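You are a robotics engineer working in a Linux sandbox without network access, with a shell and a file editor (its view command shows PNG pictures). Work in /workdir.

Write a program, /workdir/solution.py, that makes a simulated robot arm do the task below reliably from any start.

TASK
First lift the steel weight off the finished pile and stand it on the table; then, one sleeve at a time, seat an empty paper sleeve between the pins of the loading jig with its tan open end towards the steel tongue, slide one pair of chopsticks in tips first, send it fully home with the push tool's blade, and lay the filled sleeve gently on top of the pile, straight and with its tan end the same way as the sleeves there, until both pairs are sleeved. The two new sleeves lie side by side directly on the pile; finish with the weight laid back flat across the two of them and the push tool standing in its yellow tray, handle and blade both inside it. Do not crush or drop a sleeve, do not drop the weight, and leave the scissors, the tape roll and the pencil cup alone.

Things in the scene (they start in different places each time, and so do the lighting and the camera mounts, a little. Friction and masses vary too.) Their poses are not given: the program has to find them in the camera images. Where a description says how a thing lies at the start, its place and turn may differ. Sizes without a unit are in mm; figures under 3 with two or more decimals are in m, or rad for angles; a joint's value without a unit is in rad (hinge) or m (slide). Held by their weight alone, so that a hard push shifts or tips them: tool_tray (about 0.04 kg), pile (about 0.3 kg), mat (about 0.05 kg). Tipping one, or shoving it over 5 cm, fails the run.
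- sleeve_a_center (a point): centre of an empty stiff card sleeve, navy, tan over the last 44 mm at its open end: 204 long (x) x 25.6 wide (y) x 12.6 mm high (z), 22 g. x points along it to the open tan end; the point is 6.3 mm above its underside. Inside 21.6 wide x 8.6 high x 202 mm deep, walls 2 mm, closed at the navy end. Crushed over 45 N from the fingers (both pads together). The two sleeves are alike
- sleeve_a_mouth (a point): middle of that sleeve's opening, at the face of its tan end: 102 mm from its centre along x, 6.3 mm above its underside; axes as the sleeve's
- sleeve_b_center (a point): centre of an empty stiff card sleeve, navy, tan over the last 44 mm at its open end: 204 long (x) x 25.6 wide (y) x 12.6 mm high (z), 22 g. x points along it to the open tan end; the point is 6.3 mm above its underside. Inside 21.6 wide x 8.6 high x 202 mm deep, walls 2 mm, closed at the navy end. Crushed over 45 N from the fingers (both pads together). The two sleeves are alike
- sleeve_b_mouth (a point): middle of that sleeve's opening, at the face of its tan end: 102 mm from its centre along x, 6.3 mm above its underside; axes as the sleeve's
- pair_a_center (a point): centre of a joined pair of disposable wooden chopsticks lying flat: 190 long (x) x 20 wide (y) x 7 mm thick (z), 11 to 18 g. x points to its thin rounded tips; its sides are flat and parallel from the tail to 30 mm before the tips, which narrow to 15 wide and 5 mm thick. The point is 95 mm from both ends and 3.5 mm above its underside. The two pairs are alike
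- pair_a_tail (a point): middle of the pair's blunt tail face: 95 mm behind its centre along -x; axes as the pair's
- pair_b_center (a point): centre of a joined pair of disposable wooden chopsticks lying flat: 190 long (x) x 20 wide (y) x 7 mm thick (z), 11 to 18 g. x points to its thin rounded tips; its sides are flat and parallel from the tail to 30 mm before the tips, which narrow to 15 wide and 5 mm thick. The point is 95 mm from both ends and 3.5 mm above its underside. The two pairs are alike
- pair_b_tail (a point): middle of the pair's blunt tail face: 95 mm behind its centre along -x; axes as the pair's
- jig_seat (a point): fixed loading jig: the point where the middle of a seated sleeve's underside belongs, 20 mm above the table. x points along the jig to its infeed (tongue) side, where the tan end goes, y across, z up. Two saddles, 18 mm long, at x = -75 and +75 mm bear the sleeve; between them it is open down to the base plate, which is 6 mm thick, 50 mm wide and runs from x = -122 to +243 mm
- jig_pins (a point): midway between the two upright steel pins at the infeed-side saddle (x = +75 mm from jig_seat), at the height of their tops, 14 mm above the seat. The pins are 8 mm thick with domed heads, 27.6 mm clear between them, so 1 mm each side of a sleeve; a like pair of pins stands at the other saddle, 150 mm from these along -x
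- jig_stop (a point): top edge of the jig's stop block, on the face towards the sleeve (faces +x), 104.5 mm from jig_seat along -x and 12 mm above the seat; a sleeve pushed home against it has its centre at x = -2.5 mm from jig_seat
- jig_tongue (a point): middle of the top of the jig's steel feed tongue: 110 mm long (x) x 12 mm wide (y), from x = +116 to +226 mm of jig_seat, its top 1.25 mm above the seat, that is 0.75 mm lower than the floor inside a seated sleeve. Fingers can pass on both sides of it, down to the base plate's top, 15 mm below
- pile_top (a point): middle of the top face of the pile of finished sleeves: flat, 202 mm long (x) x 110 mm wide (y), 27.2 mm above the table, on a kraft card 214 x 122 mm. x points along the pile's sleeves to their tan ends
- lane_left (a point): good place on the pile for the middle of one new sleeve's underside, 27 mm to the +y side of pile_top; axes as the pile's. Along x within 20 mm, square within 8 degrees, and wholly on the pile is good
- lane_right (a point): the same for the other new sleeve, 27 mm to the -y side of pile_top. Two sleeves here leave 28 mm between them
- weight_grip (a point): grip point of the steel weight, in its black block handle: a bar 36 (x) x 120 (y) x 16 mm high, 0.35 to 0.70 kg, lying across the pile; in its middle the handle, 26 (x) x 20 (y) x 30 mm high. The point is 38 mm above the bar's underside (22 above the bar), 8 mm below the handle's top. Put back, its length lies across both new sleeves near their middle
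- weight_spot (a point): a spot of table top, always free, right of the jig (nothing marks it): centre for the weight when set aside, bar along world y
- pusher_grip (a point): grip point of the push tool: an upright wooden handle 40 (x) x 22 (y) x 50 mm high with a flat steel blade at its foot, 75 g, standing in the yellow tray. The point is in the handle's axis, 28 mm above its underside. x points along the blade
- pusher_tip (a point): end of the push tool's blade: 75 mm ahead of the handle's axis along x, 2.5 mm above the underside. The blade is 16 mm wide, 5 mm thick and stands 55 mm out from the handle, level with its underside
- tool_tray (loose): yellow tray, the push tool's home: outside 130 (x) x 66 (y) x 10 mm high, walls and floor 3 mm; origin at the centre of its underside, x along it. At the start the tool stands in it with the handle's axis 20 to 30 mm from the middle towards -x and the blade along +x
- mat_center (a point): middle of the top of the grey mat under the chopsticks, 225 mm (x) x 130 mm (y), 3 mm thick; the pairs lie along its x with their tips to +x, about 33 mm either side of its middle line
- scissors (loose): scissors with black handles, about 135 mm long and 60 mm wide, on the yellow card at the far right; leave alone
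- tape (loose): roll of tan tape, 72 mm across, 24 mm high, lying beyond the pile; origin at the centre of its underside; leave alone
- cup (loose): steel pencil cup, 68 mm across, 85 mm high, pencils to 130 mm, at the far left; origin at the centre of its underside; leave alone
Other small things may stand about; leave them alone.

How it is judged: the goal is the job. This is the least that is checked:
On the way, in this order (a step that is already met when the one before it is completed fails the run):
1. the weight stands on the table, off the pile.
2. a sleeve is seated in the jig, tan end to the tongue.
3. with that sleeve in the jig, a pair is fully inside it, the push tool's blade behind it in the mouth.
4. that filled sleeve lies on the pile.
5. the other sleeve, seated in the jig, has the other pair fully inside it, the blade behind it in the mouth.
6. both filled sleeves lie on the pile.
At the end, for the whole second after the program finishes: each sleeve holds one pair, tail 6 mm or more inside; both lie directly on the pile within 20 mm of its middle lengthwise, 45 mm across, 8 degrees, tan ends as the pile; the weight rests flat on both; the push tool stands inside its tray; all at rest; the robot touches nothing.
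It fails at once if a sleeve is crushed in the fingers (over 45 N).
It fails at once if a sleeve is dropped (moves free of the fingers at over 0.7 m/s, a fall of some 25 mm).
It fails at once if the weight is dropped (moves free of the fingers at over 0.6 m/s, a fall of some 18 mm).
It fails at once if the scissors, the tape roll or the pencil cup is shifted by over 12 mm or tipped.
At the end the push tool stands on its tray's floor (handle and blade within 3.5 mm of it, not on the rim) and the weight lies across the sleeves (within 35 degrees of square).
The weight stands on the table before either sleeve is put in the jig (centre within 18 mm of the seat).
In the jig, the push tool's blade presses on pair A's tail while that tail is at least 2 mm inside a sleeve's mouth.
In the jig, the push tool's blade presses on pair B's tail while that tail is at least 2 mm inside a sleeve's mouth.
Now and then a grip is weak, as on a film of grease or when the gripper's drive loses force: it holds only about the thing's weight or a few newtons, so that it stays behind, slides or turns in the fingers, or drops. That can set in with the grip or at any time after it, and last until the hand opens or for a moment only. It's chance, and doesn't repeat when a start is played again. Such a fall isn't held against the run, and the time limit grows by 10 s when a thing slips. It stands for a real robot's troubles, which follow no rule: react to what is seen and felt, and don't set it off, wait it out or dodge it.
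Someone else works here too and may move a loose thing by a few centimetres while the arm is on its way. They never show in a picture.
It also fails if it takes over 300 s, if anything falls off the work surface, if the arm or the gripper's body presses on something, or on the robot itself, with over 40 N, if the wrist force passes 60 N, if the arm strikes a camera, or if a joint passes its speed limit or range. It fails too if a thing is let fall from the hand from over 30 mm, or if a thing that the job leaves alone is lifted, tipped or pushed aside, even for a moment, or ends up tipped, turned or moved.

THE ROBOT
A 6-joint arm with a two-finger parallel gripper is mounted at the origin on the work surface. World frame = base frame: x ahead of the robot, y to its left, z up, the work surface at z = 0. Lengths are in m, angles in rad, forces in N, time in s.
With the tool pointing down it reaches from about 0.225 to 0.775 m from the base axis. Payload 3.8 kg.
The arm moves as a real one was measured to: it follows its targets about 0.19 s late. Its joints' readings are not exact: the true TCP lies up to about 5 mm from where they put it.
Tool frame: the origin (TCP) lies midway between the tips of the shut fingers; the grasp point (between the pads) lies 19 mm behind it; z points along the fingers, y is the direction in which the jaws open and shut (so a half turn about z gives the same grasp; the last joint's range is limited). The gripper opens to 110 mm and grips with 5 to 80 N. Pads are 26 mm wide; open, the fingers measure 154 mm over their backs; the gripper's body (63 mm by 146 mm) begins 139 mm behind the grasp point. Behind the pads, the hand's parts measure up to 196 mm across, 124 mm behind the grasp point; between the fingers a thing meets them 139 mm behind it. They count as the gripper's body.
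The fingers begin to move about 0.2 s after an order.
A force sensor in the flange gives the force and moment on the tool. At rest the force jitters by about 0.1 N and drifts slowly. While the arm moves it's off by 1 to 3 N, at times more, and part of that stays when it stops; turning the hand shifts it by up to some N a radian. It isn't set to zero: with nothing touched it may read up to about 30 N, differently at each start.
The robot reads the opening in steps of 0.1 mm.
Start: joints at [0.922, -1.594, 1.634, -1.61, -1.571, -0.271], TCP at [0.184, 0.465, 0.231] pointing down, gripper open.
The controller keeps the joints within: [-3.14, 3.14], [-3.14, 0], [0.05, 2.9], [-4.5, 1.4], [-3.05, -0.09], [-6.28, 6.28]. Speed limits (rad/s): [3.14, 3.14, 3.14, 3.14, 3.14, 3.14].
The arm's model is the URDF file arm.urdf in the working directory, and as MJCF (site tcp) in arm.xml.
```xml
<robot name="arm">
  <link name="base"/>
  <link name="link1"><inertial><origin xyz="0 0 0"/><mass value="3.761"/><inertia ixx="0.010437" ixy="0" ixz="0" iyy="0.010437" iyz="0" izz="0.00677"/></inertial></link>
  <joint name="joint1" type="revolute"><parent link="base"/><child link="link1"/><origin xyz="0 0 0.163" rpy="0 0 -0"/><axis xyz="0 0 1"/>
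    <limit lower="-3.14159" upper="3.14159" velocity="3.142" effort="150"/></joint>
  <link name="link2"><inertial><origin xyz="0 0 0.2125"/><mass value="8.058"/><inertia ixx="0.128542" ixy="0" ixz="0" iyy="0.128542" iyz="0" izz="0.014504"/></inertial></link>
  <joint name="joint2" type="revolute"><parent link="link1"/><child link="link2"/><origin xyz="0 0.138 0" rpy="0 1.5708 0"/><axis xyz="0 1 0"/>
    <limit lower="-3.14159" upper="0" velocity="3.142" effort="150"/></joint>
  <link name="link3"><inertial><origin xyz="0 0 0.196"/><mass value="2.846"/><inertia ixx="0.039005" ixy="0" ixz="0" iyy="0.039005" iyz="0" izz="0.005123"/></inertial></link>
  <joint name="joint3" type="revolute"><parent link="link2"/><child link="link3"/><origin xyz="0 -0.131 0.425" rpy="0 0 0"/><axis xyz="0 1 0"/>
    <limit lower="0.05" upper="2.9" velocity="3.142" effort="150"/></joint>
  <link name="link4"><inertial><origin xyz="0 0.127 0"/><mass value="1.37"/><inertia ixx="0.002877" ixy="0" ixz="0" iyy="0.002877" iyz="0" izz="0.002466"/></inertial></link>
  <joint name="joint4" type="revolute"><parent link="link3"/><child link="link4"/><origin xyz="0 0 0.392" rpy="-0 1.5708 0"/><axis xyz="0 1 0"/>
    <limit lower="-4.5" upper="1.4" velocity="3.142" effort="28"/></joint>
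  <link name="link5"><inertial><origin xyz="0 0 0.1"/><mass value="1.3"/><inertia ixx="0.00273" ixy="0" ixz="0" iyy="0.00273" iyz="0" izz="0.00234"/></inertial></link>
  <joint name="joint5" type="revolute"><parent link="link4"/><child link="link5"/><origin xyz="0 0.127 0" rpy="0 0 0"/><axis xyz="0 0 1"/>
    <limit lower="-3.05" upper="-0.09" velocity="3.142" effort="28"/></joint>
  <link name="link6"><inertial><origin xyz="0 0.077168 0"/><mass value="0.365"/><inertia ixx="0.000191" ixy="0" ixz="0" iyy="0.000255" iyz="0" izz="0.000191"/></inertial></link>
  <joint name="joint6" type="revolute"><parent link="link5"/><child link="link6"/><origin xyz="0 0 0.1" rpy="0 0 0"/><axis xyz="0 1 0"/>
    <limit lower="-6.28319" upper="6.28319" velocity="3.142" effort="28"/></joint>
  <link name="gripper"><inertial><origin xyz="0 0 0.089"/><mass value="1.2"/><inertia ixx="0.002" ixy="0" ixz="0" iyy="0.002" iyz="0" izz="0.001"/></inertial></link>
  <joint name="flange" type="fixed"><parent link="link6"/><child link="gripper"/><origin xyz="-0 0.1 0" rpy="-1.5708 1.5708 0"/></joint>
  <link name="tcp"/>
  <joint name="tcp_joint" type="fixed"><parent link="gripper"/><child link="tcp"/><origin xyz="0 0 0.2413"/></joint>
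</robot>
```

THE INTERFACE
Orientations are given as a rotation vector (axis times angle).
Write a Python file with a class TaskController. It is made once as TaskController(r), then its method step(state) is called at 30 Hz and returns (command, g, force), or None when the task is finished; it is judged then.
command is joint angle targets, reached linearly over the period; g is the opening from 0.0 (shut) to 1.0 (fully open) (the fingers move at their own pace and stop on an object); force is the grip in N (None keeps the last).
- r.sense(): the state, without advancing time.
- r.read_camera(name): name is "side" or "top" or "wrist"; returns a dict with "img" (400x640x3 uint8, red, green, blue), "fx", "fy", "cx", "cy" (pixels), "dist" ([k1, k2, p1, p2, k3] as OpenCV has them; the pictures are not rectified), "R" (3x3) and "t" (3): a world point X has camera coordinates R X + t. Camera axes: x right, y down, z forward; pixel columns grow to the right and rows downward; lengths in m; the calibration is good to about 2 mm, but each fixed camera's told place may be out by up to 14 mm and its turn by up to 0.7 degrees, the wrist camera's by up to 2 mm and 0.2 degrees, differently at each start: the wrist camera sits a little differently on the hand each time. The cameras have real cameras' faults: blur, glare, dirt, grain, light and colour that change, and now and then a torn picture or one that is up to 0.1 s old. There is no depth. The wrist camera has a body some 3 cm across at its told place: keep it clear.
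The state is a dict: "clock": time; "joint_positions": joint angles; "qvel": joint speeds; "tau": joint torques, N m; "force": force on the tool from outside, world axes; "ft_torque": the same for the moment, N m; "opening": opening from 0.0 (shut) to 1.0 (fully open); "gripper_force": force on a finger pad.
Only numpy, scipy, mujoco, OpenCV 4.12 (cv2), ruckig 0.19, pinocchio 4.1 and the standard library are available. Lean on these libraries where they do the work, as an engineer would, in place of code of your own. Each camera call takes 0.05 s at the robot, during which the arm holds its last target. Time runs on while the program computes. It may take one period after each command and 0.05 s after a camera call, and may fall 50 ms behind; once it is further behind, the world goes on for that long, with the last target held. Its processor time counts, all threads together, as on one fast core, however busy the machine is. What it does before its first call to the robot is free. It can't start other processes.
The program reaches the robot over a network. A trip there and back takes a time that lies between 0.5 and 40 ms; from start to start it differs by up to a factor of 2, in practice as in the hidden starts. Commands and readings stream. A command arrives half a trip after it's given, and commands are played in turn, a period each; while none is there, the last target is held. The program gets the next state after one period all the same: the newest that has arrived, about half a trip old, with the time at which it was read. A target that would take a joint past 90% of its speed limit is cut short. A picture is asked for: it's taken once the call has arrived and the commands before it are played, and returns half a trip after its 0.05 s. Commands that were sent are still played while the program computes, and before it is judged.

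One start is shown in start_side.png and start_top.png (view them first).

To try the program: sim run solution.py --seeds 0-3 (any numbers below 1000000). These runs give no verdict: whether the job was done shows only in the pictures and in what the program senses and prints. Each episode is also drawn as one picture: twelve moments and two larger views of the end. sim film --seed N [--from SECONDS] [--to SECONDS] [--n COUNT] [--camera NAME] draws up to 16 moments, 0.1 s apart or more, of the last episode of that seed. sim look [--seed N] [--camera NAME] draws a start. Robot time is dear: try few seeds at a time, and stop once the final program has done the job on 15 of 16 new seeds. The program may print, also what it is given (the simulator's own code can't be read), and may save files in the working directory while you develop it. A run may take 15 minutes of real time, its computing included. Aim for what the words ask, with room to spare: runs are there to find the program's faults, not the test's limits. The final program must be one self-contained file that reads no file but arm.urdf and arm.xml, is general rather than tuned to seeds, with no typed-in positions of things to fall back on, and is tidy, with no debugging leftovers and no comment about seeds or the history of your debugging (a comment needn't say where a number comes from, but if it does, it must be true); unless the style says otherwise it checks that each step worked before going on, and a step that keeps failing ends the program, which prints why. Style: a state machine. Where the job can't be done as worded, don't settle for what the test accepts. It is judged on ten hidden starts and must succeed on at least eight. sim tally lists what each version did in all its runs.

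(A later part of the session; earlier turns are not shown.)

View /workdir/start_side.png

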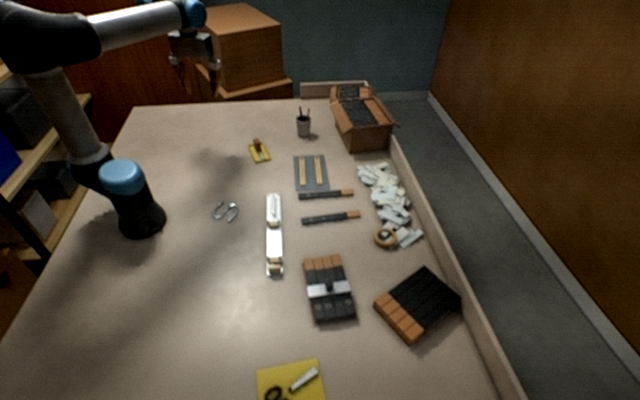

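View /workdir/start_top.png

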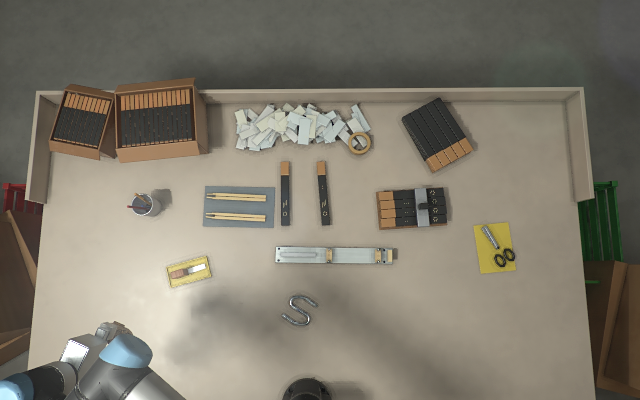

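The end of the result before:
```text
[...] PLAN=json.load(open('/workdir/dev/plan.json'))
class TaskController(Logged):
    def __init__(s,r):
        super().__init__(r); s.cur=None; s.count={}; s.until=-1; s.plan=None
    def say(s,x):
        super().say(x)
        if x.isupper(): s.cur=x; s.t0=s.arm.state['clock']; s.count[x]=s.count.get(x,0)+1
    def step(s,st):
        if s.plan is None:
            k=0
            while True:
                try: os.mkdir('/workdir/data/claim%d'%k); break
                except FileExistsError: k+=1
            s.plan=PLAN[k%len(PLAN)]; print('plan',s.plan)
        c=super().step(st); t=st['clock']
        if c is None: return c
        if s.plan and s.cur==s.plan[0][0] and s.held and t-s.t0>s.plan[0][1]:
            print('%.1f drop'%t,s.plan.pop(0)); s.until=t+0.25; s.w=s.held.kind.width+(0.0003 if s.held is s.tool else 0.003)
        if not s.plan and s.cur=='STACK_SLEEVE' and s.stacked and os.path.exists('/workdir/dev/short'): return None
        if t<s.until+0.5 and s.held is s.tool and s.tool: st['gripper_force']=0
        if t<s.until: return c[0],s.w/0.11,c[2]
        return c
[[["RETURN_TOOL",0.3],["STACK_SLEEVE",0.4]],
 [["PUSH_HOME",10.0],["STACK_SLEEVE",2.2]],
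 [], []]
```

```bash
cd /workdir && awk '$1>110' data/log6.txt | head -90; python3 dev/show.py data/log6.pkl pics 114 140
```

View /tmp/a.png

```text
 111.5    see sleeve [432.0 -164.0 20.0 | 89.05 p0.00] 0.70 0.86
 114.8    grip 0.0235 14.5064
 115.8    see sleeve [432.1 -164.1 45.9 | 89.03 p0.00] 0.64 0.93
 115.8    held [-0.1 0.6 -1.5 | -0.01 p0.00]
 115.8    print 0.5200 1.0000
 115.8 STACK_SLEEVE
 116.7 STACK_SLEEVE failed: the load slipped out of the fingers
 116.7 RECOVER
 119.1    see pile [625.7 -237.2 0.0 | 87.48 p0.00] 0.71 0.77
 119.1    see sleeve's print [635.2 -236.6 27.2 | 87.70 p0.00] 0.53 0.76
 119.1    see sleeve [477.6 -168.0 3.0 | 88.31 p0.00] 0.57 0.00
 122.0    see sleeve [478.0 -168.9 4.1 | 88.66 p0.48] 0.00 0.94
 122.0    see sleeve [478.0 -168.9 4.1 | 88.66 p0.48] 0.00 0.94
 122.8    found [478.0 -168.9 4.1 | 88.66 p0.48] 0.4793 0.0000
 122.8 PICK_SLEEVE
 124.3    see sleeve [477.8 -169.0 0.0 | 88.60 p0.00] 0.62 0.78
 127.7    floor 0.0083
 127.7 PICK_SLEEVE failed: the fingers landed on something beside the sleeve
 127.7 RECOVER
 128.4 PICK_SLEEVE
 129.9    see sleeve [477.8 -168.8 0.0 | 88.65 p0.00] 0.61 0.85
 133.3    floor 0.0085
 133.3 PICK_SLEEVE failed: the fingers landed on something beside the sleeve
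 133.3 RECOVER
 133.9 PICK_SLEEVE
 135.4    see sleeve [477.7 -168.9 0.0 | 88.65 p0.00] 0.62 0.85
 138.7    floor 0.0085
 138.7 PICK_SLEEVE failed: the fingers landed on something beside the sleeve
 138.7 RECOVER
 139.4 PICK_SLEEVE
 140.9    see sleeve [477.8 -168.9 0.0 | 88.57 p0.00] 0.60 0.87
 144.3    floor 0.0084
 144.3 PICK_SLEEVE failed: the fingers landed on something beside the sleeve
 144.3 RECOVER
 144.9 PICK_SLEEVE
 146.4    see sleeve [477.9 -168.8 0.0 | 88.59 p0.00] 0.61 0.89
 149.8    floor 0.0085
 149.8 PICK_SLEEVE failed: the fingers landed on something beside the sleeve
 149.8 giving up: PICK_SLEEVE keeps failing
```

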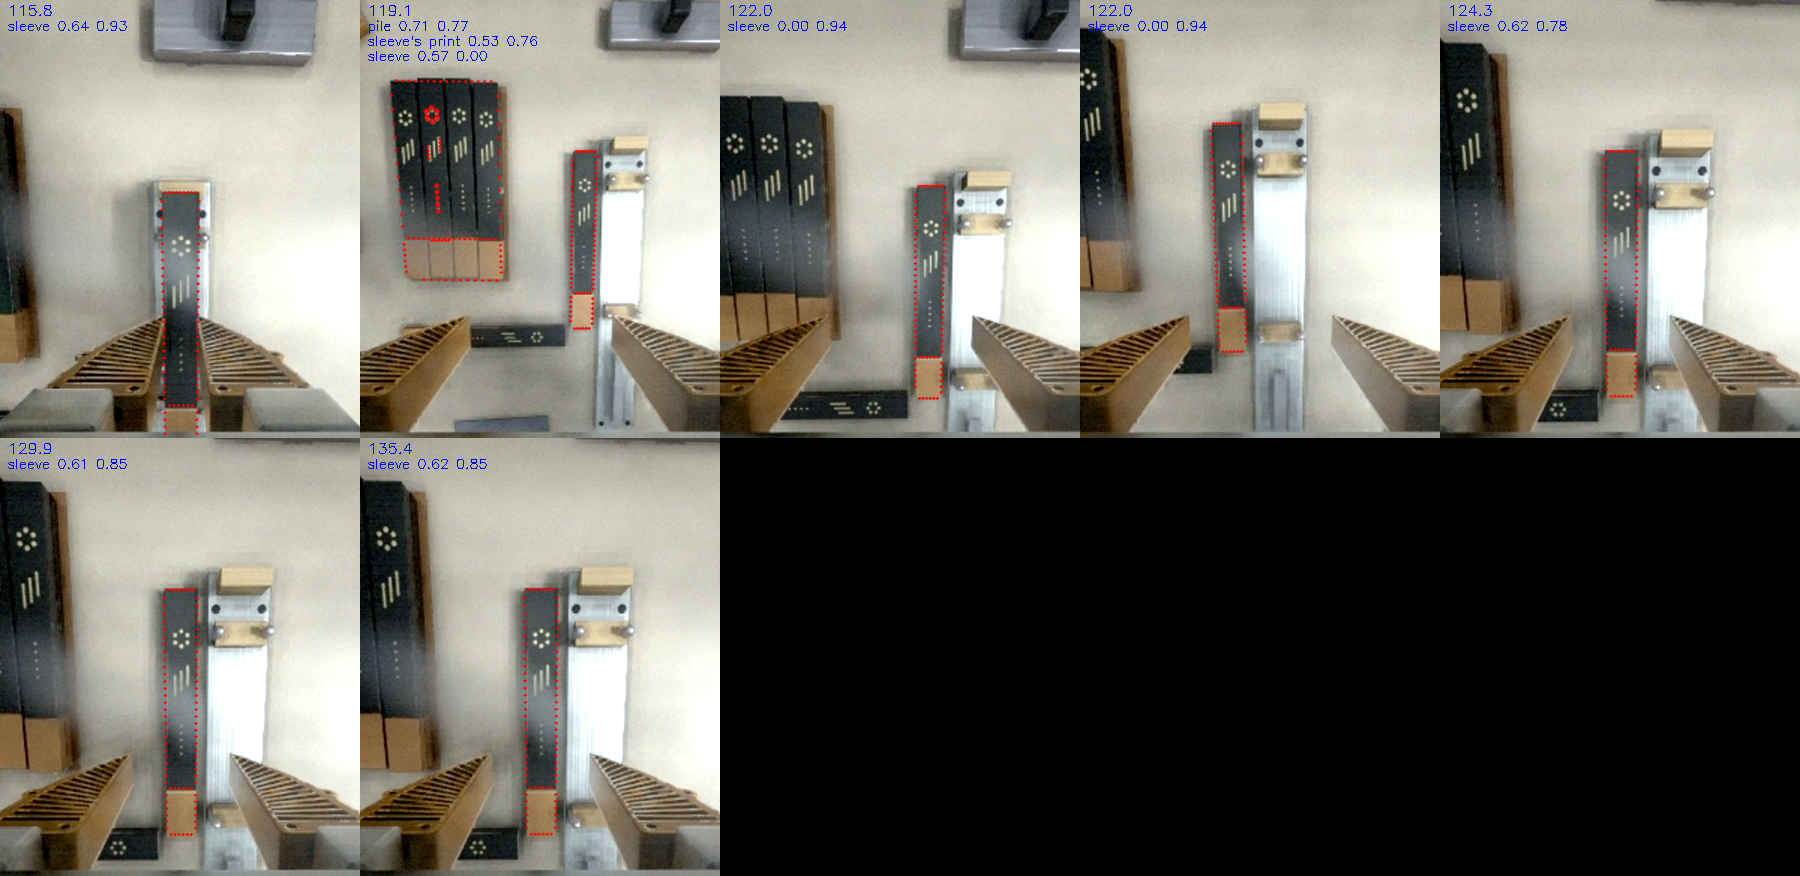

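```bash
cd /workdir && for f in data/log*.txt; do echo $f $(grep ' floor ' $f | grep -v fail| awk '{printf "%.1f ", $3*1000}'); done; sim tally
```

```text
data/log11.txt 3.1 3.6 3.5 3.4 2.9 2.9 2.3
data/log12.txt 3.9 3.7 3.9 3.5 3.5 2.4
data/log13.txt 3.0 3.4 3.6 3.2 3.3 2.5
data/log2.txt 3.2 3.6 3.6 3.5
data/log3.txt 3.3 2.7 3.4 3.9 3.5 3.2 2.5 2.5
data/log4.txt 3.2 3.7 3.7 3.4 3.3 3.3 2.4
data/log5.txt 3.0 3.6 3.3 3.1 3.7 3.7 3.8 2.5 2.5
data/log6.txt 4.0 3.5 3.2 8.3 8.5 8.5 8.4 8.5
data/log7.txt 3.3 2.9 2.8 3.4 3.4 3.1 2.1 3.3 3.6 2.8 2.6
data/log8.txt 3.3 3.5 2.9 3.6 3.0 2.4 2.5
data/log9.txt 3.3 3.5 3.3 3.4 3.1 3.2 3.2 3.7 2.4
version 1, dev/p0.py: 1 runs, on seeds 0; peak wrist force 0 N, highest fall 0 mm, largest shift of a thing to be left alone 0 mm
version 2, dev/p1.py: 4 runs, on seeds 0-3; peak wrist force 2 N, highest fall 0 mm, largest shift of a thing to be left alone 0 mm
version 3, dev/wrap.py: 7 runs, on seeds 0-1,11; peak wrist force 10 N, highest fall 0 mm, largest shift of a thing to be left alone 1 mm
version 4, dev/wrap.py: 4 runs, on seeds 2-4,11; peak wrist force 14 N, highest fall 0 mm, largest shift of a thing to be left alone 1 mm
version 5, dev/inject.py: 4 runs, on seeds 2,5-7; peak wrist force 22 N, highest fall 45 mm, largest shift of a thing to be left alone 1 mm
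version 6, dev/inject.py: 4 runs, on seeds 2,5-6,8; peak wrist force 22 N, highest fall 15 mm, largest shift of a thing to be left alone 0 mm
version 7, dev/inject.py: 4 runs, on seeds 6,9,12-13; peak wrist force 19 N, highest fall 23 mm, largest shift of a thing to be left alone 0 mm
The program as it stands hasn't run.
```

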